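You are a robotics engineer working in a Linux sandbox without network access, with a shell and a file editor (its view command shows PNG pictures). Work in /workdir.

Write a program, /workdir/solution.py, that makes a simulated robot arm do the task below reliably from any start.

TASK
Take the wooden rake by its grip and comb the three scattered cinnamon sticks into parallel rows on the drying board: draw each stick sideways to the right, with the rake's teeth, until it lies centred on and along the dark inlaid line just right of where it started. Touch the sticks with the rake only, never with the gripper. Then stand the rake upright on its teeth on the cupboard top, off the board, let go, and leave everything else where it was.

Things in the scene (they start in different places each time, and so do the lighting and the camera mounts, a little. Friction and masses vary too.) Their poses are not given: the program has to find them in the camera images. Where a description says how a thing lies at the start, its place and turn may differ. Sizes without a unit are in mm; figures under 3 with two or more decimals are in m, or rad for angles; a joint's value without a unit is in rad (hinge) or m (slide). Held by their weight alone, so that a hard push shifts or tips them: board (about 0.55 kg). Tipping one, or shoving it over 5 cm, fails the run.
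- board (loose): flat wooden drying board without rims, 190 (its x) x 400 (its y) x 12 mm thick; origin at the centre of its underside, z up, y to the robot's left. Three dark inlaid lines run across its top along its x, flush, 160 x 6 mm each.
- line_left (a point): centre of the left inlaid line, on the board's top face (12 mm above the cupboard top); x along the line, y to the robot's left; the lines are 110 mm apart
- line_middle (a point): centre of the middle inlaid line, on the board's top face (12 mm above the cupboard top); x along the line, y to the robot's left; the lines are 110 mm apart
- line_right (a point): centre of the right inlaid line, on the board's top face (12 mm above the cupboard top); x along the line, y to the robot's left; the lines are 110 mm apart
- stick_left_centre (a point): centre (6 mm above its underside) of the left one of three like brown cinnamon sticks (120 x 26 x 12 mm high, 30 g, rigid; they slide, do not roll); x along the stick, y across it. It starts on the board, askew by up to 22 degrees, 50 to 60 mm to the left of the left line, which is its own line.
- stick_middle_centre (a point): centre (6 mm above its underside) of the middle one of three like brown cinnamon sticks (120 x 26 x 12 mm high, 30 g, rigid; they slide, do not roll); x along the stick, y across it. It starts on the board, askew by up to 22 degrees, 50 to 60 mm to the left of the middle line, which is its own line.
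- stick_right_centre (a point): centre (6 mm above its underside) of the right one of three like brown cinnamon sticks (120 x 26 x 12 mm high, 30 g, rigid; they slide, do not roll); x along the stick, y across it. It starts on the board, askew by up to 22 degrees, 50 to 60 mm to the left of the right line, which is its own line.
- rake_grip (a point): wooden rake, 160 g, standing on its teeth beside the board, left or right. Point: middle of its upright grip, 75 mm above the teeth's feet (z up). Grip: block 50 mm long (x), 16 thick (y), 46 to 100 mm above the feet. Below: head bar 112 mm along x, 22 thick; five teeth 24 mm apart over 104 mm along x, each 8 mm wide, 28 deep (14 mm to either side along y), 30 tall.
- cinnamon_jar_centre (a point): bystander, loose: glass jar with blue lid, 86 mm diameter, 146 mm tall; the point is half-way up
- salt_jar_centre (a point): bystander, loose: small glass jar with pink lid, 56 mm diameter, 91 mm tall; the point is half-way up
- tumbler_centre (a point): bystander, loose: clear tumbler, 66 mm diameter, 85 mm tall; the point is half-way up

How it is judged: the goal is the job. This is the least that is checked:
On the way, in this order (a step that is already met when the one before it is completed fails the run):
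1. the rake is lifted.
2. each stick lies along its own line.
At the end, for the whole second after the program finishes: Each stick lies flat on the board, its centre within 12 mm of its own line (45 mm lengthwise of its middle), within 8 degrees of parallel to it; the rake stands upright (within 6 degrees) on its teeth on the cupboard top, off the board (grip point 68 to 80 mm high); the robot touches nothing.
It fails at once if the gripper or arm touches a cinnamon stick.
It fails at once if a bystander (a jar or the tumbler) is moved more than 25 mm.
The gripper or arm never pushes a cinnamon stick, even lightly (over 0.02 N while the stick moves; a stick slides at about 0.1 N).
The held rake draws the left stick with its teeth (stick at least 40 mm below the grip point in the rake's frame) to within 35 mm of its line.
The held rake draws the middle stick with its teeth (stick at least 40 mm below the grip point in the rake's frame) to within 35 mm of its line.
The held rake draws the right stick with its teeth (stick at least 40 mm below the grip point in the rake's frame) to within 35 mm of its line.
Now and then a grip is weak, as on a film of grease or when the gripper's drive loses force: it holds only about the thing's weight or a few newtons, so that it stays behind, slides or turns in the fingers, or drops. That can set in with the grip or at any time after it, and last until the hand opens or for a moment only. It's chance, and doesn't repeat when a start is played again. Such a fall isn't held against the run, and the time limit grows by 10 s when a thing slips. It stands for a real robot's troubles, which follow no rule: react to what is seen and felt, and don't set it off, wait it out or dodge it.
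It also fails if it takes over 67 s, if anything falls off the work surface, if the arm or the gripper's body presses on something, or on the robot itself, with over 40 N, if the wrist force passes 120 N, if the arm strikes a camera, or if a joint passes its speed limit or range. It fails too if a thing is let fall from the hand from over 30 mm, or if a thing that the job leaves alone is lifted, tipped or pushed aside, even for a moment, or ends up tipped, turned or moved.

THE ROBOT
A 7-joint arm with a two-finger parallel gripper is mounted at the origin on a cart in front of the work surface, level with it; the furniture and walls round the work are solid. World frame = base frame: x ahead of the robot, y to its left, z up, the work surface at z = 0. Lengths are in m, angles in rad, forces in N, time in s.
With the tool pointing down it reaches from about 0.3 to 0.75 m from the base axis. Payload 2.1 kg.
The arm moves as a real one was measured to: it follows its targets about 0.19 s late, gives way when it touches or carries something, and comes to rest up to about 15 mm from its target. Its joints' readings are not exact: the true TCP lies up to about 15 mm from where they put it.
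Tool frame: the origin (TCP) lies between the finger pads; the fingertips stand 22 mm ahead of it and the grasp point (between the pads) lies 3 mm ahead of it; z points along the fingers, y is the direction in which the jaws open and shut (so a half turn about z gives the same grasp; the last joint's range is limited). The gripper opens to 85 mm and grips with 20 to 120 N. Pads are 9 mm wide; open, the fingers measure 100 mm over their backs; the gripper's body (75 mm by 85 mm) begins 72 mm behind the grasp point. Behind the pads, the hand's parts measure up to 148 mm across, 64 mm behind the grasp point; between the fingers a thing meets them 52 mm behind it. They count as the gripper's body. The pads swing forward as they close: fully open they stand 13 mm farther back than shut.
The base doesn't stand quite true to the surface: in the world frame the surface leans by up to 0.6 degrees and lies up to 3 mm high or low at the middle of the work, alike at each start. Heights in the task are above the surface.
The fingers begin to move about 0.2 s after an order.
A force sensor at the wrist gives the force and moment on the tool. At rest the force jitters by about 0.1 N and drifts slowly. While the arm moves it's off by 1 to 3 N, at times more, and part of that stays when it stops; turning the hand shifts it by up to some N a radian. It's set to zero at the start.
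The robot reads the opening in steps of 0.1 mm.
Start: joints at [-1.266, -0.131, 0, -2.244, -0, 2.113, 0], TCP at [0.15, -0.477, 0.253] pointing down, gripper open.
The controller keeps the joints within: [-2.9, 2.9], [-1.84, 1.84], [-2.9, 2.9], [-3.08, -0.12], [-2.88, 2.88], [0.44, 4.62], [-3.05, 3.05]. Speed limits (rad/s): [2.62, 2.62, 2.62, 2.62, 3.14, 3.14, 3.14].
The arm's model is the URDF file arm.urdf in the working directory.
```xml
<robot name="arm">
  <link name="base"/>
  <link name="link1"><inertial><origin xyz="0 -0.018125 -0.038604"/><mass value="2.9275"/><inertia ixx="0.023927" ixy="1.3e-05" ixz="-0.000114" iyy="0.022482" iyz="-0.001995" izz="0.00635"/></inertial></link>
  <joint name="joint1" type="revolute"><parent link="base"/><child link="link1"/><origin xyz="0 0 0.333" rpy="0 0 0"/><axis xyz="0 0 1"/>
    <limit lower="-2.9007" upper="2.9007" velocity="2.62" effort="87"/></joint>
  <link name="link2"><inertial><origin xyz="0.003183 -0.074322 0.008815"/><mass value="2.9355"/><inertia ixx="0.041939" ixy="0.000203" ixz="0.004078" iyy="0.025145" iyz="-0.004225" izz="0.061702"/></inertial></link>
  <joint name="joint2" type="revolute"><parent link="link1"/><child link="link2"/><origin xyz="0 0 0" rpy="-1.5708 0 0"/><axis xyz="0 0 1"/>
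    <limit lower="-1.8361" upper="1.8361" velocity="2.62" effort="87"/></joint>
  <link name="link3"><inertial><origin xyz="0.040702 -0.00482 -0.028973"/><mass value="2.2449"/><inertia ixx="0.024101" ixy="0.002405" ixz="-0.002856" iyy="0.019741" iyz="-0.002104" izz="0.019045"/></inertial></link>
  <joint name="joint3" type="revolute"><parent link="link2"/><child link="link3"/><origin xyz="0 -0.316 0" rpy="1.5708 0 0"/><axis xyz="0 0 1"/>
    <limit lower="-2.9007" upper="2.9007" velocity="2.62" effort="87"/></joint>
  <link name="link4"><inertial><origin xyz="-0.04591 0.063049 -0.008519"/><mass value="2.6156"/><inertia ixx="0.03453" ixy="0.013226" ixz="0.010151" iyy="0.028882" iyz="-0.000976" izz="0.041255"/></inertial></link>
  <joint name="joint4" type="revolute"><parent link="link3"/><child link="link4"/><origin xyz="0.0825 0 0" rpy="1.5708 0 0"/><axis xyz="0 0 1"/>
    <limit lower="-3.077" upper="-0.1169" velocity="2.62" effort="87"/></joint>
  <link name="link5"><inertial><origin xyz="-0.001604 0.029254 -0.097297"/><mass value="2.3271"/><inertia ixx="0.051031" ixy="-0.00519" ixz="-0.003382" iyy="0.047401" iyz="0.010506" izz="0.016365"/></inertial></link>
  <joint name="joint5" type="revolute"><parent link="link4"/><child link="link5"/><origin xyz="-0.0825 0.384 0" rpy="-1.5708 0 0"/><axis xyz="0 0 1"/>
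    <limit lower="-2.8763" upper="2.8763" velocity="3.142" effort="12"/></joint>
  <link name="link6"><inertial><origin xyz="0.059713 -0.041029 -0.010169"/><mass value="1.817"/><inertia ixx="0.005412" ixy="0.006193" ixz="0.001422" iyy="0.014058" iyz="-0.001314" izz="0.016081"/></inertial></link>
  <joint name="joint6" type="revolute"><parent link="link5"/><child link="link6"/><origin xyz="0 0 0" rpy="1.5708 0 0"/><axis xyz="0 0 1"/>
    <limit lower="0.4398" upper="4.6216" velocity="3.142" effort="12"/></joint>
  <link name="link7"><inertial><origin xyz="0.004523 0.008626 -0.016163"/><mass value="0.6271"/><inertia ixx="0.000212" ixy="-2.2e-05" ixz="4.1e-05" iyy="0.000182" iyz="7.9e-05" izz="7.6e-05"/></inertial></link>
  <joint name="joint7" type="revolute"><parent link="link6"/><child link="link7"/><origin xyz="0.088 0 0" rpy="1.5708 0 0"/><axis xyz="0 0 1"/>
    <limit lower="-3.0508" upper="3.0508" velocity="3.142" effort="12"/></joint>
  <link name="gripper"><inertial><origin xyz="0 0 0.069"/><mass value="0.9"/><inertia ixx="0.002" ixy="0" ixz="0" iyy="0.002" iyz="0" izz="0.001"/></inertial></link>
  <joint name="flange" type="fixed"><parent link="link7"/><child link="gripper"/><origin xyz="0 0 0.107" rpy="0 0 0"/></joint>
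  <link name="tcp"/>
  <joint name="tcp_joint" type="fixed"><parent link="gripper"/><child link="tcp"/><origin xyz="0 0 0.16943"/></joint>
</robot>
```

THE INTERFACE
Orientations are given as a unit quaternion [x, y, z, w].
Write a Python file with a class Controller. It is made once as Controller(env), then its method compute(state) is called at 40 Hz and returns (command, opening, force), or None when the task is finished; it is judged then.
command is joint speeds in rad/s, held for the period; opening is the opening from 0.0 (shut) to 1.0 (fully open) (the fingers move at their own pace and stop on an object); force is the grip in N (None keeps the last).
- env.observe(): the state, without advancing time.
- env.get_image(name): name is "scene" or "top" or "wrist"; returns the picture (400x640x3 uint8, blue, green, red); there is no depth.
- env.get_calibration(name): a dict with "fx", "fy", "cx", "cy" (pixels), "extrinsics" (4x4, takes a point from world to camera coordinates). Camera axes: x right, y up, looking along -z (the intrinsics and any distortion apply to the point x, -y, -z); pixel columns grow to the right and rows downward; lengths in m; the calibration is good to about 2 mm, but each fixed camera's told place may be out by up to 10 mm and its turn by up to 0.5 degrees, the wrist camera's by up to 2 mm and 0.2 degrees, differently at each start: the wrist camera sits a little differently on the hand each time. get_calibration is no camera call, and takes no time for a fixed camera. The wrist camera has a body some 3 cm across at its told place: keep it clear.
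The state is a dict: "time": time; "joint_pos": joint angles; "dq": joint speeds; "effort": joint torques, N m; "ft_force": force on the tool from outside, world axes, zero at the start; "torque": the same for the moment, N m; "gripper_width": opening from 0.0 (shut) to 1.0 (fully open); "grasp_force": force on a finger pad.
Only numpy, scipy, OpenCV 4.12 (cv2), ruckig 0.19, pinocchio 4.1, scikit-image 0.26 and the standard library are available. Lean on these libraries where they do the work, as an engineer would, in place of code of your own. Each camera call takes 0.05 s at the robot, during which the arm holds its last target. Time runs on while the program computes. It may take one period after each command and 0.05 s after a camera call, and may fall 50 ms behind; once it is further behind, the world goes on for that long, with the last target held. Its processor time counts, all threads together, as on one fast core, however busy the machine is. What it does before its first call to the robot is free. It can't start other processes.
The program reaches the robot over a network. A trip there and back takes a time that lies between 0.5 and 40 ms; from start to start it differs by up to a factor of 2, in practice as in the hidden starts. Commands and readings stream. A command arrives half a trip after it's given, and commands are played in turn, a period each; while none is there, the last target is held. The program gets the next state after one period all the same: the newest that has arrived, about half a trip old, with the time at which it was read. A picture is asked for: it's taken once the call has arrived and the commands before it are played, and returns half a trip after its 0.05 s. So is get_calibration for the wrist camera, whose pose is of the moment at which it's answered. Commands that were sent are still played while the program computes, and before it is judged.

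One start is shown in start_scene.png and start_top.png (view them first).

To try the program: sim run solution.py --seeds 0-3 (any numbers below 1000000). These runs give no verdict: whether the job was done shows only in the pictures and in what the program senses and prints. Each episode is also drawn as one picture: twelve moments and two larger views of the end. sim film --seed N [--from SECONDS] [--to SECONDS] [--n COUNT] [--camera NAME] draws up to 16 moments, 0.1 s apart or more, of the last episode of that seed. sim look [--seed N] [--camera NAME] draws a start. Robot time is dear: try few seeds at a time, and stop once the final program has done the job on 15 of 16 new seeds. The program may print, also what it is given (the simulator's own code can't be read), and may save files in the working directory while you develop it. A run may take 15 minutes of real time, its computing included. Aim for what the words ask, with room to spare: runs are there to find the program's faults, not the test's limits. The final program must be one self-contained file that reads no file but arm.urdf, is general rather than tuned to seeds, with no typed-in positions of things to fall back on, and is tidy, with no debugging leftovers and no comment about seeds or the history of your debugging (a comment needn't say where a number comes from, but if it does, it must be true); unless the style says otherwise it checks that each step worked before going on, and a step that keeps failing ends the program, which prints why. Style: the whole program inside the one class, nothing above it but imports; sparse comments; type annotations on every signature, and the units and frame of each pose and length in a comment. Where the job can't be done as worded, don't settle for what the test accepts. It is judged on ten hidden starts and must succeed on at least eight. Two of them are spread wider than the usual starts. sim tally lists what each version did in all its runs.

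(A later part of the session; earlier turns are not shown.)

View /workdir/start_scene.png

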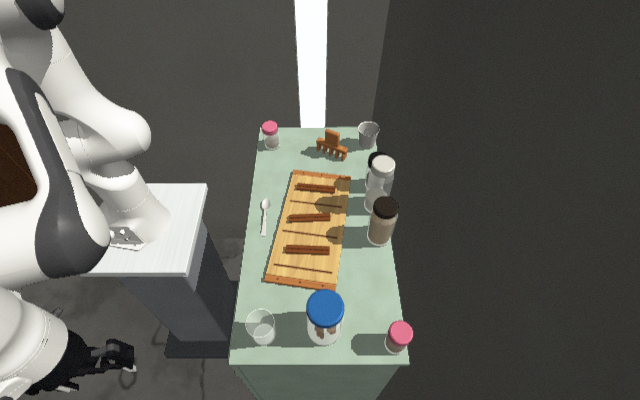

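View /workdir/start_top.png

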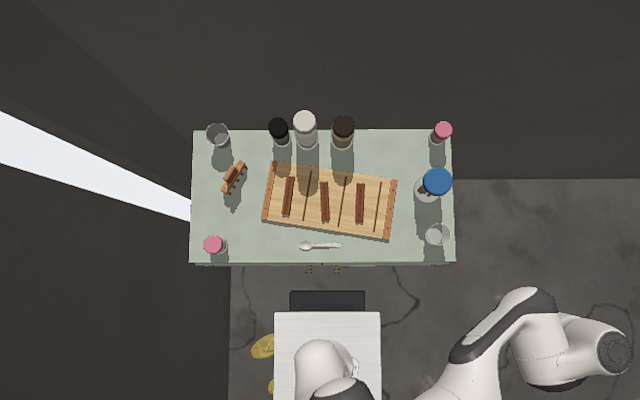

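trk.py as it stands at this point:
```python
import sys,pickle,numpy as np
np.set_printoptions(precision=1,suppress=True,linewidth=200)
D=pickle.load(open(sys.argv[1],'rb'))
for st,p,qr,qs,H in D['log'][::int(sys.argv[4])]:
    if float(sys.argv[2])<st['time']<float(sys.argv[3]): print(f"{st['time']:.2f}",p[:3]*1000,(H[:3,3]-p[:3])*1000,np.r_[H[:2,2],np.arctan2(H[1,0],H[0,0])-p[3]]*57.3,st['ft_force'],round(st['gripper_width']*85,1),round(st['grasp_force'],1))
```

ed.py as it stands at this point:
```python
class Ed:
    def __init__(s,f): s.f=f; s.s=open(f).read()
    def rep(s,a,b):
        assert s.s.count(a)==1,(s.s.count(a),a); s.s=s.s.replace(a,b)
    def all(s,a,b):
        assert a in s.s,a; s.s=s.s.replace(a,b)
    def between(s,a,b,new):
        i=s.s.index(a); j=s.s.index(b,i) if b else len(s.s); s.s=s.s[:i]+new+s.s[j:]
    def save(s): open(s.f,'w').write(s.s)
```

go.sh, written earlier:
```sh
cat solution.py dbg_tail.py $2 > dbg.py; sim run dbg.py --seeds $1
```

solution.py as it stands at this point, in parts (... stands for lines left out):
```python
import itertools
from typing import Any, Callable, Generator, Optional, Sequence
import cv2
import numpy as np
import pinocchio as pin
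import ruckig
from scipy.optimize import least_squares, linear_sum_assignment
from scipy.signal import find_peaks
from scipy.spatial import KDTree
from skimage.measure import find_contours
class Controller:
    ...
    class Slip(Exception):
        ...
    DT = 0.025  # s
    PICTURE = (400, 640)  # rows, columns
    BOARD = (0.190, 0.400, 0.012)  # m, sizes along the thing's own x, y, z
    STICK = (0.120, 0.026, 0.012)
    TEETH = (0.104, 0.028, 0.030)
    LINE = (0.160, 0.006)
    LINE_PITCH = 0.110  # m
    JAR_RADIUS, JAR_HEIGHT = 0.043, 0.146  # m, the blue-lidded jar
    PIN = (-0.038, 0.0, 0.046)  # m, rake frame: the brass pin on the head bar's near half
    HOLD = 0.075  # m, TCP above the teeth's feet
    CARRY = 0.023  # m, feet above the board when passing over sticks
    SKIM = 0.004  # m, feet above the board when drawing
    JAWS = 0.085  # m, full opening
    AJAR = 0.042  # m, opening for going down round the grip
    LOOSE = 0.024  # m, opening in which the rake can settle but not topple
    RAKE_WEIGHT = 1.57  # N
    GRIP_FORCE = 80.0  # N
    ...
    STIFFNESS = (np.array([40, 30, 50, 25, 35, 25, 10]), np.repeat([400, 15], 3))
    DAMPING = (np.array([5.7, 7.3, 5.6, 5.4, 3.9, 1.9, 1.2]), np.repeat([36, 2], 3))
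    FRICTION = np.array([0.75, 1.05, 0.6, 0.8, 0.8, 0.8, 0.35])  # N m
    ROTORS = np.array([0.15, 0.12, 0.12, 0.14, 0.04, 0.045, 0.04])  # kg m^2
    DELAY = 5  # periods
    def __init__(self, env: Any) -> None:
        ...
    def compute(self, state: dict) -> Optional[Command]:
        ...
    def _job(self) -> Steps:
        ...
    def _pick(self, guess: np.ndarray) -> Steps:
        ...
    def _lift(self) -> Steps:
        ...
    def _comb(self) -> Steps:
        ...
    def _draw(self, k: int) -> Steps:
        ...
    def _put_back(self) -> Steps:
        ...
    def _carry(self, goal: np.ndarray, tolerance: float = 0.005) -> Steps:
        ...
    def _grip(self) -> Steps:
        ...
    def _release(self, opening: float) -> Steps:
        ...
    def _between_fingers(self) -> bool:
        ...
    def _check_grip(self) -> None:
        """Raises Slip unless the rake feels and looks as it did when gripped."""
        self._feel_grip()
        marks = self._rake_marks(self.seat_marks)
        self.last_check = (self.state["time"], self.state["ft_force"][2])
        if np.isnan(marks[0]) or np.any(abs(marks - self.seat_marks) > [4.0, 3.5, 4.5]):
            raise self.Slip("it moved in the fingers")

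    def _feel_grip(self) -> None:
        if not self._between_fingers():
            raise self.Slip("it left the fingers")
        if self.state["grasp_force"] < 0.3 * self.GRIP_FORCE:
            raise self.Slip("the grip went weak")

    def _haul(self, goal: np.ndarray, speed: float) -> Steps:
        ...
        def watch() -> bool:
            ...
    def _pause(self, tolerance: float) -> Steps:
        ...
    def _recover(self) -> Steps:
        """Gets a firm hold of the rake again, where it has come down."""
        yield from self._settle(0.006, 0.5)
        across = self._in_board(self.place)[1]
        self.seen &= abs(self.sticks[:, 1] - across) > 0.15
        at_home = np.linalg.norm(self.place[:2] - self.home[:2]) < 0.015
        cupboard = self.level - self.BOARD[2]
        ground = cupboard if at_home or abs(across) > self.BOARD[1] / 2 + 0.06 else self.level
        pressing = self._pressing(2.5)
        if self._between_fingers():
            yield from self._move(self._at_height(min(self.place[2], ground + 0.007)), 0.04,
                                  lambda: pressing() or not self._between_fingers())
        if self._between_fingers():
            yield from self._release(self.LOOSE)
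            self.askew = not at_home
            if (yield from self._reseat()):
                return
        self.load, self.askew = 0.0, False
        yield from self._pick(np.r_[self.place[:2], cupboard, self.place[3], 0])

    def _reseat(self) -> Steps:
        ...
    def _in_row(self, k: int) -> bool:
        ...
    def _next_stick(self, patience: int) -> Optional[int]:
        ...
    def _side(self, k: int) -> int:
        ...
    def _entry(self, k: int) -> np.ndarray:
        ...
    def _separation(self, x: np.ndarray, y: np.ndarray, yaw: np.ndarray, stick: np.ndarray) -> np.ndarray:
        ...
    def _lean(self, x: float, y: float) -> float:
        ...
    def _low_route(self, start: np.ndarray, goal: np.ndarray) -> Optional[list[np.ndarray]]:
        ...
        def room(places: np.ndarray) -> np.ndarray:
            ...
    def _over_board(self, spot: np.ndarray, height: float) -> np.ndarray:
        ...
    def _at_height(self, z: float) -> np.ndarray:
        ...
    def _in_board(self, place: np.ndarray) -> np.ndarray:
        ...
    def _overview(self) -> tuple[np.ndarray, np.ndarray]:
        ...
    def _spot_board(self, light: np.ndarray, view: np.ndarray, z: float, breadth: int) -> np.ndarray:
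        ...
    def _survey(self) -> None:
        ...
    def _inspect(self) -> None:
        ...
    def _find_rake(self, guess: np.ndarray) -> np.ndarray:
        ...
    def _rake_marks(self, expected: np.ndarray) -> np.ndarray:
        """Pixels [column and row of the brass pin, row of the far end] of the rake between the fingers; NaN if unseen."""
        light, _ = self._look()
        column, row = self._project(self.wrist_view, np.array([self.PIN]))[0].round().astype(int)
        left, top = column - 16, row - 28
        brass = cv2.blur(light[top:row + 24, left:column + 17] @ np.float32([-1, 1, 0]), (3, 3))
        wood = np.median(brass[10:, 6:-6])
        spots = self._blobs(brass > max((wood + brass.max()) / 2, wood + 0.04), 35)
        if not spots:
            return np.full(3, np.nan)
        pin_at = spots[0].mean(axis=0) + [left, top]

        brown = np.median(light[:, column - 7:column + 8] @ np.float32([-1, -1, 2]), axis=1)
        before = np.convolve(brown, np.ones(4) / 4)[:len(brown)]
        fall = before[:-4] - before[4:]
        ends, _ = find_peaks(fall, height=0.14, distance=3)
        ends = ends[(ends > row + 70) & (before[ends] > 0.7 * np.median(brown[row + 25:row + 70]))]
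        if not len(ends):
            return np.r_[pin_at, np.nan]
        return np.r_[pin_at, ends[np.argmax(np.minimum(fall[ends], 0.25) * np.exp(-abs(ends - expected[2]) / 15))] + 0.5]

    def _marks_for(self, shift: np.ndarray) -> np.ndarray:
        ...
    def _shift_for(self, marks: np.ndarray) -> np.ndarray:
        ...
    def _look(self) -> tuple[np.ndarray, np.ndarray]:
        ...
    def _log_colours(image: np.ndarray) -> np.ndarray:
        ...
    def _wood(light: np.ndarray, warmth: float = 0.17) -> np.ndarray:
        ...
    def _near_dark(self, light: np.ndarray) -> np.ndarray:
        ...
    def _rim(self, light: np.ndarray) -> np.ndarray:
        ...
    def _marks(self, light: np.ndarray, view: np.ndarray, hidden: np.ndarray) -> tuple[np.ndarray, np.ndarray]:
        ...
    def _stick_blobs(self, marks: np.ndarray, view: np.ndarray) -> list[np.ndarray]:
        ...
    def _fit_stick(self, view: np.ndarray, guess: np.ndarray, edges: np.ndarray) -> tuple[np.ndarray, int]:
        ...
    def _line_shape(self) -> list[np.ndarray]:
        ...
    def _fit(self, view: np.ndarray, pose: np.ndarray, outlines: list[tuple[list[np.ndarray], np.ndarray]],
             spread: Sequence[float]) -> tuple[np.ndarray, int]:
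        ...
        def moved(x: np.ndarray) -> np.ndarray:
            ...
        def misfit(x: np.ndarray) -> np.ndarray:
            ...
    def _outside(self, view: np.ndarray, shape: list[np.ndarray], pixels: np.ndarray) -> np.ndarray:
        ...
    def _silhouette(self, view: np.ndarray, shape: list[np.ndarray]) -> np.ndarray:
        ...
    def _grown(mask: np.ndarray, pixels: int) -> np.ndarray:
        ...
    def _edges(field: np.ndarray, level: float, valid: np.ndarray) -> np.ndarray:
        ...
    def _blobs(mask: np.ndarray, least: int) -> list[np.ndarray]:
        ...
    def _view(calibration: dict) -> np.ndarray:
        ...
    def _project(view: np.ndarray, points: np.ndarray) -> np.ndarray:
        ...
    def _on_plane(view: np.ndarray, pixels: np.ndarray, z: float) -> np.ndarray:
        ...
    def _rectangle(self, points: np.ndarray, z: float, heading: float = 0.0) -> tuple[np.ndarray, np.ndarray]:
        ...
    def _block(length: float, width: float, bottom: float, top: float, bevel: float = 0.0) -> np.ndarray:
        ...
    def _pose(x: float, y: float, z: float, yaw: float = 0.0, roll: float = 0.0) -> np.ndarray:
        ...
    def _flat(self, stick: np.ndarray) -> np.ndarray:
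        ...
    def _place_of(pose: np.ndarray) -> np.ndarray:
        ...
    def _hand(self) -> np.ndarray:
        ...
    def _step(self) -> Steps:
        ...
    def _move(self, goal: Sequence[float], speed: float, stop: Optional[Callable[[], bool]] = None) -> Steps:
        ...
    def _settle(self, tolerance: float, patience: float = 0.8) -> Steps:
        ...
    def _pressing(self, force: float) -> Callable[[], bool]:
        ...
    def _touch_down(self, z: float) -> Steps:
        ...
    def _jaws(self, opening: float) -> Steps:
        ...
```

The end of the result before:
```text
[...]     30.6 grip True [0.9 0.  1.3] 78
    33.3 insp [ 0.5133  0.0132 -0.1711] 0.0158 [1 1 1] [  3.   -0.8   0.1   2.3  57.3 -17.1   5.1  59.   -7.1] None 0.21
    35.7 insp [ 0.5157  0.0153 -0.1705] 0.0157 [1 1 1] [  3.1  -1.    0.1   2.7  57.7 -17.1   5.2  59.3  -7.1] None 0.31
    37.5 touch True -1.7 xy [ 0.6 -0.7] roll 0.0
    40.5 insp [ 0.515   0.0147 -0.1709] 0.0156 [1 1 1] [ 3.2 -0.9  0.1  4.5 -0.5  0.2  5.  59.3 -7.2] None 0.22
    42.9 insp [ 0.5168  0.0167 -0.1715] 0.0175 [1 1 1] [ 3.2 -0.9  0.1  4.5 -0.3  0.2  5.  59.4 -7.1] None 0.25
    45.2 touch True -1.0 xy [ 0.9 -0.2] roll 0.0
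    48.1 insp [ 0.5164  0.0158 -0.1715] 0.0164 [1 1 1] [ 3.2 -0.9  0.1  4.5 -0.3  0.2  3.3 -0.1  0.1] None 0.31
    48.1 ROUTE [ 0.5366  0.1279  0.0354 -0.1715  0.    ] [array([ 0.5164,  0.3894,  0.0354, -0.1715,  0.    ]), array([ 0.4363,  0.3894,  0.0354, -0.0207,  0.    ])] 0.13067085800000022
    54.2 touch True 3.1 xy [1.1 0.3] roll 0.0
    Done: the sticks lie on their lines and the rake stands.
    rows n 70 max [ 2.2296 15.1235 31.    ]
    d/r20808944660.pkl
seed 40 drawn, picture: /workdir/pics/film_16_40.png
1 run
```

```bash
cd /workdir; python trk.py d/r20808944660.pkl 22.8 24.6 2; python - <<'E'
import pickle,cv2,numpy as np
np.set_printoptions(precision=2,suppress=True,linewidth=200)
o=[]
D=pickle.load(open('d/r20229999118.pkl','rb')); W=[s for s in D['shots'] if s[0]=='wrist']
for t in [36.0,36.8,43.1,46.9]:
    im=min(W,key=lambda s:abs(s[2]['time']-t))[1]; o.append(cv2.resize(im[260:360,280:350],None,fx=5,fy=5))
    l=np.log(cv2.GaussianBlur(im.astype(np.float32),(0,0),.6)+2); print(np.median(l[320:345,309:324]@np.float32([-1,-1,2]),axis=1))
cv2.imwrite('m.png',np.hstack(o))
E
```

View /workdir/m.png

```text
22.83 [508.3 -44.7  12.4] [ 0.5 -0.3 -0. ] [-0.1  0.  -0.1] [ 0.2 -0.5  0.3] 24.0 0.0
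22.98 [508.3 -44.7  12.4] [ 0.5 -0.3 -0. ] [-0.1  0.  -0.1] [-0.2 -0.4  0.3] 24.0 0.0
23.03 [508.3 -44.7  12.4] [ 0.5 -0.3 -0. ] [-0.1  0.  -0.1] [ 0.  -0.3  0.2] 24.0 0.0
23.08 [508.3 -44.7  12.4] [ 0.5 -0.3 -0. ] [-0.1  0.  -0.1] [-0.2 -0.3  0.2] 24.0 0.0
23.13 [508.3 -44.7  12.4] [ 0.5 -0.3 -0. ] [-0.1  0.  -0.1] [ 0.1 -0.3  0.3] 24.0 0.0
23.18 [508.3 -44.7  12.4] [ 0.5 -0.3 -0. ] [-0.1  0.  -0.1] [-0.  -0.3  0.2] 23.4 0.0
23.23 [508.3 -44.7  12.4] [ 0.5 -0.3 -0. ] [-0.1  0.  -0.1] [0.  0.4 0.6] 16.8 0.6
23.28 [508.3 -44.7  12.4] [ 0.8 -0.4  0.5] [-0.1  0.  -0.1] [-0.1 -0.3 -0.7] 14.1 77.9
23.33 [508.3 -44.7  12.4] [ 0.6 -0.3  0.4] [-0.1  0.  -0.1] [ 0.3 -0.4 -1.3] 14.1 77.9
23.38 [508.3 -44.7  12.4] [ 0.4 -0.3  0.2] [-0.1  0.  -0.1] [ 0.3 -0.5  1.4] 14.1 78.0
23.52 [508.3 -44.7  12.7] [ 0.4 -0.3 -0.1] [-0.1  0.  -0.1] [-0.2 -0.6 -1.3] 15.4 24.5
23.57 [508.3 -44.7  13.4] [ 0.3 -0.3 -0.9] [-0.1  0.  -0.1] [-0.1 -0.6 -0.3] 15.7 11.3
23.62 [508.3 -44.7  14.7] [ 0.3 -0.3 -2.3] [-0.1  0.  -0.1] [ 0.1 -0.6 -0. ] 15.7 10.0
23.68 [508.3 -44.7  16.3] [ 0.3 -0.3 -3.7] [-0.1  0.  -0.1] [-0.1 -0.5 -0.9] 15.7 9.8
23.73 [508.3 -44.7  17.8] [ 0.3 -0.3 -4.5] [-0.1  0.  -0.1] [-0.2 -0.4 -1.2] 15.7 9.7
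23.77 [508.3 -44.7  18.7] [ 0.2 -0.3 -4.3] [-0.1  0.  -0.1] [-0.2 -0.5 -1. ] 15.7 9.7
23.82 [508.3 -44.7  19.1] [ 0.1 -0.2 -3.1] [-0.1  0.  -0.1] [-0.4 -0.6 -0.6] 15.7 9.7
23.88 [508.3 -44.7  19.1] [-0.  -0.2 -1.7] [-0.1  0.  -0.1] [-0.4 -0.5 -0.7] 15.7 9.7
23.93 [508.3 -44.7  19.1] [-0.1 -0.2 -0.6] [-0.1  0.  -0.1] [-0.3 -0.5 -0.7] 15.7 9.7
23.98 [508.3 -44.7  19.1] [-0.1 -0.2 -0.1] [-0.1  0.  -0.1] [-0.4 -0.2 -0.7] 15.7 9.5
24.02 [508.3 -44.7  19. ] [-0.1 -0.2  0. ] [-0.1  0.  -0.1] [-0.3 -0.4 -0.2] 15.7 9.6
24.07 [508.3 -44.7  19. ] [-0.1 -0.2  0. ] [-0.1  0.  -0.1] [-0.4 -0.5 -0.5] 15.7 9.6
24.12 [508.3 -44.7  19. ] [-0.1 -0.2  0. ] [-0.1  0.  -0.1] [-0.3 -0.5 -0.5] 15.7 9.6
24.18 [508.3 -44.7  19. ] [-0.1 -0.2  0. ] [-0.1  0.  -0.1] [-0.5 -0.5 -0. ] 15.7 9.7
24.23 [508.3 -44.7  19. ] [-0.1 -0.2  0. ] [-0.1  0.  -0.1] [-0.4 -0.4  0.2] 15.7 9.7
24.27 [508.3 -44.7  19. ] [-0.1 -0.2  0. ] [-0.1  0.  -0.1] [-0.1 -0.5  0.3] 15.7 9.7
24.32 [508.3 -44.7  19. ] [-0.1 -0.2  0. ] [-0.1  0.  -0.1] [-0.2 -0.3 -0.2] 16.2 0.0
24.38 [508.3 -44.7  19. ] [-0.1 -0.2  0. ] [-0.1  0.  -0.1] [-0.2 -0.3 -0.2] 22.7 0.0
24.43 [508.3 -44.7  19. ] [-0.1 -0.2  0. ] [-0.1  0.  -0.1] [-0.4 -0.4 -0.4] 24.0 0.0
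24.48 [508.3 -44.7  19. ] [-0.1 -0.1  0. ] [-0.1  0.  -0.1] [-0.2 -0.5 -0.2] 24.0 0.0
24.52 [508.3 -44.7  19. ] [-0.1 -0.   0. ] [-0.1  0.  -0. ] [-0.2 -0.4 -0.2] 24.0 0.0
[1.05 1.05 1.05 1.06 1.05 1.05 1.05 1.04 1.03 0.98 0.82 0.66 0.5  0.45 0.46 0.48 0.5  0.52 0.53 0.54 0.53 0.52 0.51 0.49 0.49]
[ 1.05  1.06  1.07  1.06  1.06  1.06  1.05  1.06  1.05  0.99  0.84  0.71  0.57  0.52  0.45  0.23  0.01 -0.05 -0.06 -0.06 -0.06 -0.06 -0.06 -0.06 -0.07]
[ 1.05  1.05  1.05  1.04  1.05  1.05  1.05  1.05  1.03  0.9   0.47  0.09 -0.04 -0.05 -0.05 -0.05 -0.05 -0.05 -0.05 -0.05 -0.05 -0.05 -0.05 -0.05 -0.05]
[ 1.05  1.05  1.05  1.05  1.05  1.05  1.05  1.05  1.04  1.04  1.06  1.06  1.04  1.    0.94  0.85  0.73  0.59  0.45  0.34  0.22  0.12  0.06  0.02 -0.02]
```

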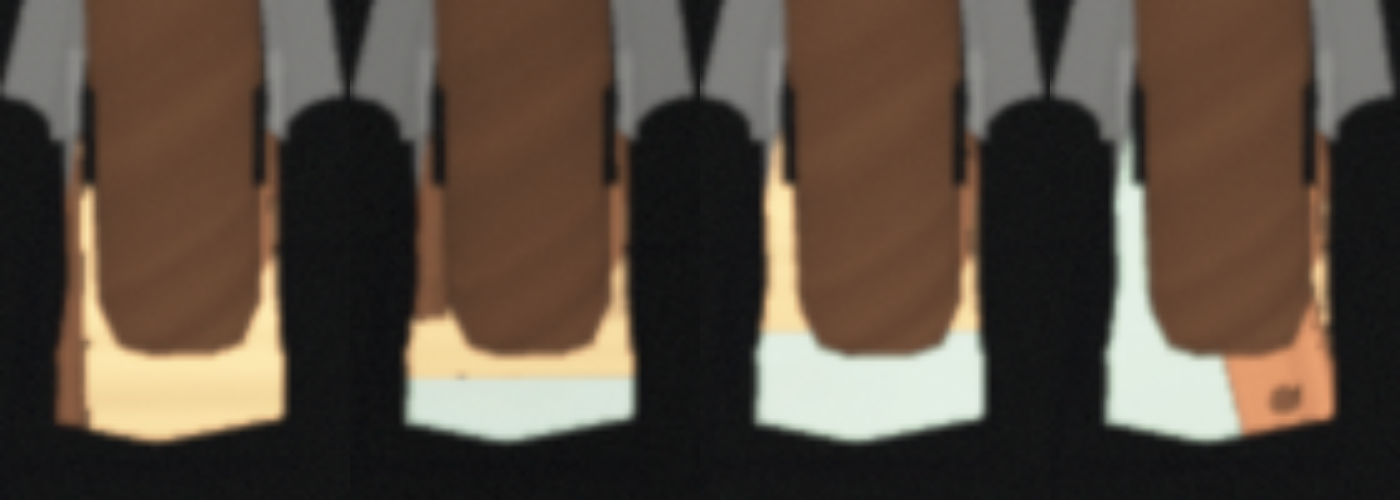

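```bash
cd /workdir; python - <<'E'
from ed import Ed
e=Ed('solution.py')
e.between("        marks = self._rake_marks(self.seat_marks)","    def _feel_grip",'''        sideways, pin_drift, end_drift = self._rake_marks(self.seat_marks) - self.seat_marks
        self.last_check = (self.state["time"], self.state["ft_force"][2])
        # Dark wood behind the grip makes it look longer, so the pin has to bear that out.
        end_moved = end_drift < -4.5 or (end_drift > 4.5 and abs(pin_drift) > 1)
        if end_moved or not (abs(sideways) < 4 and abs(pin_drift) < 3.5):
            raise self.Slip("it moved in the fingers")

''')
e.rep("np.ones(4) / 4)[:len(brown)]\n        fall = before[:-4] - before[4:]","np.ones(3) / 3)[:len(brown)]\n        fall = before[:-3] - before[3:]")
e.rep("height=0.14, distance=3","height=0.12, distance=3")
e.rep('''        ground = cupboard if at_home or abs(across) > self.BOARD[1] / 2 + 0.06 else self.level
''','''        off_board = at_home or abs(across) > self.BOARD[1] / 2 + 0.06
        uneven = not off_board and self.place[2] > self.level + self.droop + self.STICK[2]
        ground = cupboard if off_board else self.level
''')
e.rep("self.askew = not at_home","self.askew = uneven")
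e.save()
E
sh go.sh 100-107 | grep -v " top \| rake \[\|drawn" | cut -c1-170
```

```text
seed 100: ran (41.54 s, 0.42 s of it while the program computed)
  peaks (forces smoothed over 0.04 s; joint_speed as a share of its limit): {'wrist_N': 4.54, 'joint_speed': 0.51}
  printed:
    2.2 survey [ 0.5177  0.0659  0.016  -0.1874  0.    ] [-0.0149  0.0146  0.9998] [ 0.0007 -0.0399] [  4.6 -94.4   1.5   6.   12.1  -9.5  14.8 126.7  17.8]
    6.5 rows [315.9184 183.966  331.5   ] [317.1894 180.8099 327.1076]
    6.5 grip True [1.6 0.  1.1] 78
    12.4 insp [ 0.5153  0.0723 -0.1803] 0.0174 [1 1 1] [ 3.2 55.8  1.5  4.7 52.  -9.5 13.5 55.9 17.9] None 0.4
    14.1 touch True 0.4 xy [ 0.3 -0.6] roll 0.0
    16.9 insp [ 0.5149  0.0713 -0.18  ] 0.017 [1 1 1] [ 0.4  0.6 -0.3  4.6 52.1 -9.5 13.3 55.7 17.9] None 0.33
    19.2 insp [ 0.5164  0.0732 -0.18  ] 0.0178 [1 1 1] [ 0.4  0.4 -0.3  5.2 52.2 -9.5 13.9 55.8 17.8] None 0.26
    21.1 touch True 0.3 xy [ 0.9 -0.4] roll 0.0
    23.8 insp [ 0.5162  0.0727 -0.1807] 0.0171 [1 1 1] [ 0.3  0.2 -0.2  3.8  0.3 -0.2 13.7 55.9 17.8] None 0.29
    26.3 insp [ 0.5172  0.0745 -0.1822] 0.0191 [1 1 1] [ 0.3  0.2 -0.2  3.3  0.6 -0.4 12.8 55.8 17.9] None 0.23
    28.3 touch True -0.5 xy [0.9 0. ] roll 0.0
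    31.2 insp [ 0.517   0.0732 -0.1824] 0.0188 [1 1 1] [ 0.3  0.2 -0.2  3.5  0.8 -0.1  7.8  1.1 -0.1] None 0.41
    37.9 touch True 0.2 xy [0.7 0.4] roll 0.0
    Done: the sticks lie on their lines and the rake stands.
    rows n 44 max [0.3764 0.2993 1.    ]
    d/r21523826692.pkl
seed 101: ran (44.87 s, 0.54 s of it while the program computed)
  peaks (forces smoothed over 0.04 s; joint_speed as a share of its limit): {'wrist_N': 4.42, 'joint_speed': 0.52}
  printed:
    2.2 survey [0.5141 0.041  0.0173 0.0358 0.    ] [-0.0115  0.0174  0.9998] [ 0.0003 -0.04  ] [ -1.  -99.8   3.2  14.6  12.5   7.8  -6.4 129.8  -5.9]
    6.5 rows [316.4586 183.7261 331.5   ] [317.2055 180.8224 327.129 ]
    6.5 grip True [1.4 0.  1.4] 78
    8.2 ROUTE [ 0.4473 -0.3024  0.0389 -0.2917  0.    ] [array([ 0.5891, -0.3024,  0.0389, -0.2917,  0.    ]), array([ 0.5153, -0.0207,  0.0389,  0.0913,  0.    ])] 0.227
    14.3 insp [0.5109 0.0468 0.0433] 0.0177 [1 1 1] [-1.4 50.5  3.2 13.6 52.1  7.8 -7.  59.3 -5.8] None 0.34
    16.1 touch True -0.9 xy [ 0.7 -0.6] roll 0.0
    18.8 insp [0.5105 0.0458 0.0427] 0.0178 [1 1 1] [-0.3  0.3 -0.  13.8 52.2  7.8 -6.5 59.1 -6. ] None 0.32
    21.3 insp [0.5128 0.0483 0.0432] 0.018 [1 1 1] [-0.5 -0.   0.  13.6 52.4  7.8 -6.8 59.4 -6. ] None 0.31
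    22.9 touch True 0.4 xy [ 0.4 -0.7] roll 0.0
    25.7 insp [0.5123 0.0475 0.0429] 0.0178 [1 1 1] [-0.5 -0.1  0.   7.2  0.5 -0.1 -7.  59.4 -6.1] None 0.25
    28.3 insp [0.5138 0.0502 0.0426] 0.0193 [1 1 1] [-0.5 -0.1  0.   7.4  0.9 -0.1 -6.4 59.7 -6.1] None 0.27
    30.0 touch True -1.0 xy [ 0.5 -0.6] roll 0.04
    32.9 insp [0.5134 0.0488 0.0424] 0.0184 [1 1 1] [-0.5 -0.1  0.   7.1  0.6 -0.1 -0.5  0.7 -0.1] None 0.25
    32.9 ROUTE [0.5093 0.163  0.0385 0.0426 0.0443] [array([ 0.5634, -0.3024,  0.0385, -0.2917,  0.    ]), array([ 0.4473, -0.3024,  0.0385, -0.2917,  0.    ])] 0.2893498
    41.2 touch True 1.3 xy [1.2 0.1] roll 0.0
    Done: the sticks lie on their lines and the rake stands.
    rows n 55 max [0.2053 0.1206 1.    ]
    d/r21403961125.pkl
seed 102: ran (40.33 s, 0.44 s of it while the program computed)
  peaks (forces smoothed over 0.04 s; joint_speed as a share of its limit): {'wrist_N': 4.18, 'joint_speed': 0.51}
  printed:
    2.1 survey [ 0.5306  0.0368  0.0149 -0.0829  0.    ] [-0.0152  0.0151  0.9998] [ 0.0006 -0.0401] [  8.4 -95.   21.5  15.1  12.4  -6.8   5.4 124.8   2.7]
    6.3 rows [315.6382 184.5132 331.5   ] [317.2131 180.8196 327.1206]
    6.3 grip True [ 2.1 -0.   0.6] 78
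    11.9 insp [ 0.5281  0.0429 -0.0759] 0.0155 [1 1 1] [ 7.3 55.3 21.6 13.6 52.4 -6.8  4.6 54.5  2.7] None 0.29
    13.7 touch True -0.3 xy [ 0.7 -0.4] roll 0.0
    16.6 insp [ 0.5275  0.042  -0.0759] 0.0152 [1 1 1] [ 2.8  0.7  0.1 13.9 52.4 -6.7  4.7 54.4  2.8] None 0.22
    19.0 insp [ 0.5296  0.0442 -0.0755] 0.0157 [1 1 1] [ 2.8  0.6  0.2 14.2 52.7 -6.8  4.6 54.5  2.7] None 0.33
    20.6 touch True 0.4 xy [ 0.5 -0.8] roll 0.0
    23.3 insp [ 0.5291  0.0434 -0.076 ] 0.0155 [1 1 1] [ 2.8  0.6  0.2  9.1  0.8  0.   4.8 54.6  2.7] None 0.32
    25.7 insp [ 0.5308  0.0454 -0.0768] 0.0166 [1 1 1] [ 2.8  0.6  0.2  9.   0.9  0.   4.6 55.   2.9] None 0.24
    27.8 touch True -0.3 xy [ 1.  -0.2] roll 0.0
    30.5 insp [ 0.5304  0.0446 -0.0768] 0.0161 [1 1 1] [11.6  0.1  0.   8.9  0.9  0.1  1.   0.9 -0.1] None 0.3
    36.7 touch True 0.7 xy [0.9 0.4] roll 0.0
    Done: the sticks lie on their lines and the rake stands.
    rows n 45 max [0.2096 0.1261 1.    ]
    d/r21324046219.pkl
seed 103: ran (40.09 s, 0.42 s of it while the program computed)
  peaks (forces smoothed over 0.04 s; joint_speed as a share of its limit): {'wrist_N': 5.32, 'joint_speed': 0.43}
  printed:
    2.1 survey [ 0.5208 -0.0613  0.0161  0.1399  0.    ] [-0.0096  0.0195  0.9998] [ 0.0007 -0.0403] [ -2.1 -90.8 -17.2   6.4  14.6  10.5  11.  121.7   7.1]
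    6.0 rows [317.6779 185.1342 331.5   ] [317.2009 180.8146 327.1187]
    6.0 grip True [ 2.6  0.  -0.1] 78
    9.0 rows [317.6513 185.2632 350.5   ] [317.6779 185.1342 331.5   ]
    10.9 insp [ 0.5188 -0.056   0.1468] 0.0168 [1 1 1] [ -2.   59.6 -16.9   5.8  54.   10.3  10.   51.    6.9] None 0.25
    12.6 touch True 0.4 xy [ 0.4 -1.1] roll 0.0
    15.6 insp [ 0.5182 -0.0572  0.1464] 0.0172 [1 1 1] [ 2.4  0.9 -0.1  5.4 54.2 10.4 10.  50.9  7.1] None 0.26
    17.9 insp [ 0.5204 -0.0544  0.1477] 0.0167 [1 1 1] [ 2.2  0.5 -0.3  5.1 54.4 10.4 10.1 51.   6.9] None 0.28
    19.6 touch True 0.1 xy [ 0.3 -0.9] roll 0.0
    22.4 insp [ 0.5197 -0.0555  0.1468] 0.0166 [1 1 1] [ 2.5  0.7 -0.   0.6  0.9 -0.2 10.2 51.   7. ] None 0.24
    24.8 insp [ 0.5218 -0.0526  0.1472] 0.0171 [1 1 1] [ 2.5  0.7 -0.  -0.1  0.6 -0.1  9.6 51.2  7. ] None 0.22
    26.3 touch True 0.2 xy [ 0.7 -0.6] roll 0.0
    29.1 insp [ 0.5213 -0.0539  0.1469] 0.017 [1 1 1] [ 2.5  7.4  0.7  0.3  1.   0.   3.6  1.2 -0.1] None 0.33
    32.1 insp [ 0.518  -0.0574  0.1468] 0.018 [1 1 1] [ 2.7  0.9 -0.   0.9  0.5 -0.4  3.8  0.4 -0.4] None 0.32
    33.1 rows [317.7123 185.1986 345.5   ] [317.6779 185.1342 331.5   ]
    34.0 rows [317.6711 185.2148 349.5   ] [317.6779 185.1342 331.5   ]
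    36.4 touch True -0.6 xy [0.7 0.3] roll 0.0
    Done: the sticks lie on their lines and the rake stands.
    rows n 46 max [ 0.267   0.3158 19.    ]
    d/r21358063157.pkl
seed 104: ran (42.23 s, 0.53 s of it while the program computed)
  peaks (forces smoothed over 0.04 s; joint_speed as a share of its limit): {'wrist_N': 4.13, 'joint_speed': 0.52}
  printed:
    2.0 survey [ 0.4949 -0.043   0.0164 -0.1527  0.    ] [-0.0076  0.0171  0.9998] [ 0.0004 -0.0402] [  7.8 -92.1  -0.8   5.1  18.5   1.6  -3.4 128.4  -3.8]
    6.3 grip True [-0.7 -0.   0.4] 78
    8.0 ROUTE [ 0.4485  0.3071  0.039  -0.0515  0.    ] [array([ 0.4949,  0.2492,  0.039 , -0.0515,  0.    ]), array([ 0.4943, -0.0986,  0.039 , -0.1669,  0.    ])] 0.076
    11.4 rows [315.0872 179.8255      nan] [315.1905 179.8503 326.5   ]
    14.0 insp [ 0.4933 -0.0367 -0.1458] 0.0175 [1 1 1] [ 6.9 58.4 -0.7  3.7 58.1  1.6 -4.5 57.8 -3.9] None 0.41
    16.0 touch True -2.1 xy [0.5 0.2] roll 0.0
    18.9 insp [ 0.4924 -0.037  -0.1451] 0.0173 [1 1 1] [ 0.7 -0.8 -0.1  3.7 58.2  1.6 -4.4 57.5 -3.9] None 0.27
    21.1 insp [ 0.495 -0.035 -0.145] 0.0172 [1 1 1] [ 0.5 -1.2 -0.1  3.8 58.5  1.7 -4.6 57.9 -3.8] None 0.27
    23.3 touch True 0.4 xy [ 0.4 -0.6] roll 0.0
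    26.1 insp [ 0.4943 -0.0354 -0.1451] 0.0171 [1 1 1] [ 0.6 -1.2 -0.   1.2 -0.3 -0.1 -4.5 57.9 -3.9] None 0.3
    28.4 insp [ 0.4963 -0.0335 -0.146 ] 0.0182 [1 1 1] [ 0.6 -1.2 -0.   1.1 -0.3 -0.2 -4.  58.2 -3.7] None 0.25
    30.6 touch True -0.6 xy [ 0.8 -0.3] roll 0.0
    33.5 insp [ 0.4958 -0.0344 -0.1459] 0.0176 [1 1 1] [ 0.6 -1.2 -0.   1.  -0.3 -0.1  0.5  0.1 -0.1] None 0.49
    33.5 ROUTE [ 0.5131  0.078   0.038  -0.146   0.    ] [array([ 0.4958,  0.2417,  0.038 , -0.146 ,  0.    ]), array([ 0.4485,  0.3071,  0.038 , -0.0515,  0.    ])] 0.09
    38.5 touch True 1.3 xy [ 0.6 -0.4] roll 0.0
    Done: the sticks lie on their lines and the rake stands.
    rows n 47 max [0.2648 0.1341    nan]
    d/r21792607060.pkl
seed 105: ran (40.13 s, 0.24 s of it while the program computed)
  peaks (forces smoothed over 0.04 s; joint_speed as a share of its limit): {'wrist_N': 2.73, 'joint_speed': 0.51}
  printed:
    2.0 survey [ 0.5232 -0.0751  0.0169  0.0019  0.    ] [-0.0079  0.0211  0.9997] [ 0.     -0.0401] [ -9.4 -97.3   0.7   3.6  13.   10.2  -3.4 122.3   1.6]
    6.2 grip True [ 0.2 -0.  -1.5] 78
    13.3 insp [ 0.521  -0.0709  0.0089] 0.0174 [1 1 1] [-9.  52.7  0.7  3.2 52.4 10.1 -3.3 51.9  1.6] None 0.37
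    15.2 touch True -2.7 xy [0.7 0.6] roll 0.0
    18.0 insp [ 0.5203 -0.0713  0.0088] 0.0174 [1 1 1] [-0.4 -0.9  0.1  3.1 52.5 10.  -3.5 51.7  1.7] None 0.24
    20.2 insp [ 0.5233 -0.0691  0.0098] 0.0171 [1 1 1] [-0.4 -1.   0.2  3.  52.8 10.2 -3.4 52.   1.6] None 0.27
    22.3 touch True 0.4 xy [ 0.2 -0.8] roll 0.0
    25.1 insp [ 0.5225 -0.0697  0.0093] 0.0171 [1 1 1] [-0.2 -1.   0.2 -0.1 -0.4 -0.1 -3.5 52.   1.6] None 0.23
    27.3 insp [ 0.5251 -0.0675  0.0095] 0.0176 [1 1 1] [-0.2 -1.   0.2 -0.4 -0.3 -0.1 -3.4 52.4  1.8] None 0.25
    29.4 touch True -0.5 xy [ 0.6 -0.6] roll 0.0
    32.1 insp [ 0.5244 -0.0683  0.0092] 0.0176 [1 1 1] [-0.2 -1.   0.2 -0.3 -0.2 -0.  -0.1 -0.2  0.1] None 0.31
    36.5 touch True 1.4 xy [ 0.7 -0.3] roll 0.0
    Done: the sticks lie on their lines and the rake stands.
    rows n 44 max [0.3595 0.5584 2.    ]
    d/r21940842996.pkl
seed 106: ran (39.95 s, 0.38 s of it while the program computed)
  peaks (forces smoothed over 0.04 s; joint_speed as a share of its limit): {'wrist_N': 4.51, 'joint_speed': 0.52}
  printed:
    2.2 survey [ 0.5339  0.0565  0.0159 -0.0181  0.    ] [-0.0138  0.0156  0.9998] [ 0.0007 -0.0397] [ 14.  -98.7 -19.8  -5.8  11.3 -19.   13.6 122.8 -13.5]
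    6.3 grip True [ 0.1 -0.  -1.3] 78
    13.1 insp [ 0.5311  0.0618 -0.0127] 0.0181 [1 1 1] [ 13.5  51.7 -19.6  -5.8  50.4 -18.9  12.8  51.5 -13.5] None 0.34
    15.2 touch True -1.6 xy [ 1.  -0.2] roll 0.0
    18.0 insp [ 0.5306  0.0617 -0.0119] 0.0174 [1 1 1] [ 11.1  -1.   -0.2  -6.2  50.6 -18.8  13.   51.2 -13.4] None 0.26
    20.5 insp [ 0.5321  0.0644 -0.0109] 0.018 [1 1 1] [ 12.4  -1.8   0.1  -6.   50.8 -19.   13.   51.7 -13.5] None 0.34
    22.1 touch True 0.4 xy [ 0.6 -1. ] roll 0.0
    25.0 insp [ 0.5318  0.0633 -0.0115] 0.0179 [1 1 1] [ 10.9  -1.5   0.1   1.    0.1  -0.   13.   51.7 -13.5] None 0.32
    27.6 insp [ 0.533   0.0655 -0.0134] 0.02 [1 1 1] [ 10.9  -1.5   0.1   1.    0.   -0.   12.6  51.5 -13.6] None 0.27
    29.3 touch True -1.4 xy [ 1.  -0.3] roll 0.0
    32.1 insp [ 0.533   0.0644 -0.013 ] 0.019 [1 1 1] [10.9  5.6  0.3  0.3  0.  -0.1  9.6  0.3 -0.2] None 0.34
    36.3 touch True 2.1 xy [ 0.6 -0.2] roll 0.0
    Done: the sticks lie on their lines and the rake stands.
    rows n 46 max [0.3333 0.1828 1.    ]
    d/r21893680320.pkl
seed 107: ran (43.9 s, 0.19 s of it while the program computed)
  peaks (forces smoothed over 0.04 s; joint_speed as a share of its limit): {'wrist_N': 4.14, 'joint_speed': 0.52}
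  printed:
    2.2 survey [0.515  0.0637 0.0152 0.0933 0.    ] [-0.0119  0.0187  0.9998] [ 0.0001 -0.0402] [-14.6 -99.7  20.6 -10.2  18.3 -12.1  -0.5 121.   21.2]
    6.7 rows [316.6987 186.4231 335.5   ] [317.1939 180.8357 327.1456]
    6.7 grip True [ 2.7 -0.   2.6] 78
    8.3 ROUTE [ 0.4836 -0.3564  0.0356  0.1787  0.    ] [array([ 0.49  , -0.3042,  0.0356,  0.3194,  0.    ]), array([0.5055, 0.0088, 0.0356, 0.3194, 0.    ])] 0.03197652
    13.9 insp [0.512  0.07   0.1013] 0.0165 [1 1 1] [-14.1  50.8  20.7 -10.5  58.3 -12.2  -0.5  50.4  21.2] None 0.37
    15.7 touch True -0.0 xy [ 0.7 -0.9] roll 0.0
    16.2 rows [316.4774 186.3355      nan] [316.6987 186.4231 335.5   ]
    18.5 insp [0.5118 0.0688 0.1005] 0.0161 [1 1 1] [-10.2   0.4   0.1 -10.6  58.3 -12.1  -1.   50.3  21.3] None 0.37
    20.7 insp [0.5138 0.071  0.0998] 0.0164 [1 1 1] [-10.    0.2   0.1 -10.2  58.7 -12.1  -0.3  50.7  21.3] None 0.3
    22.6 touch True 0.9 xy [ 0.5 -0.5] roll 0.0
    25.5 insp [0.5135 0.0707 0.0999] 0.0158 [1 1 1] [-10.3  -0.1   0.1 -10.   -0.4   0.1  -0.8  50.6  21.3] None 0.22
    28.0 insp [0.5152 0.073  0.0989] 0.0165 [1 1 1] [-10.3  -0.1   0.1 -10.1  -0.2  -0.   -1.2  50.6  21.4] None 0.26
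    29.5 touch True 0.4 xy [ 0.8 -0.7] roll 0.01
    32.4 insp [0.5148 0.0718 0.0994] 0.0166 [1 1 1] [-10.3  -0.1   0.1 -10.1  -0.    0.   -1.8   0.1   0.1] None 0.21
    32.4 ROUTE [0.5042 0.1853 0.0383 0.0989 0.0088] [array([ 0.5148, -0.2016,  0.0383,  0.0989,  0.    ]), array([ 0.4836, -0.3564,  0.0383,  0.1787,  0.    ])] 0.0484334
    40.3 touch True -1.4 xy [ 1.2 -0. ] roll 0.0
    Done: the sticks lie on their lines and the rake stands.
    rows n 52 max [0.2471 0.1492    nan]
    d/r21980627783.pkl
8 run
```

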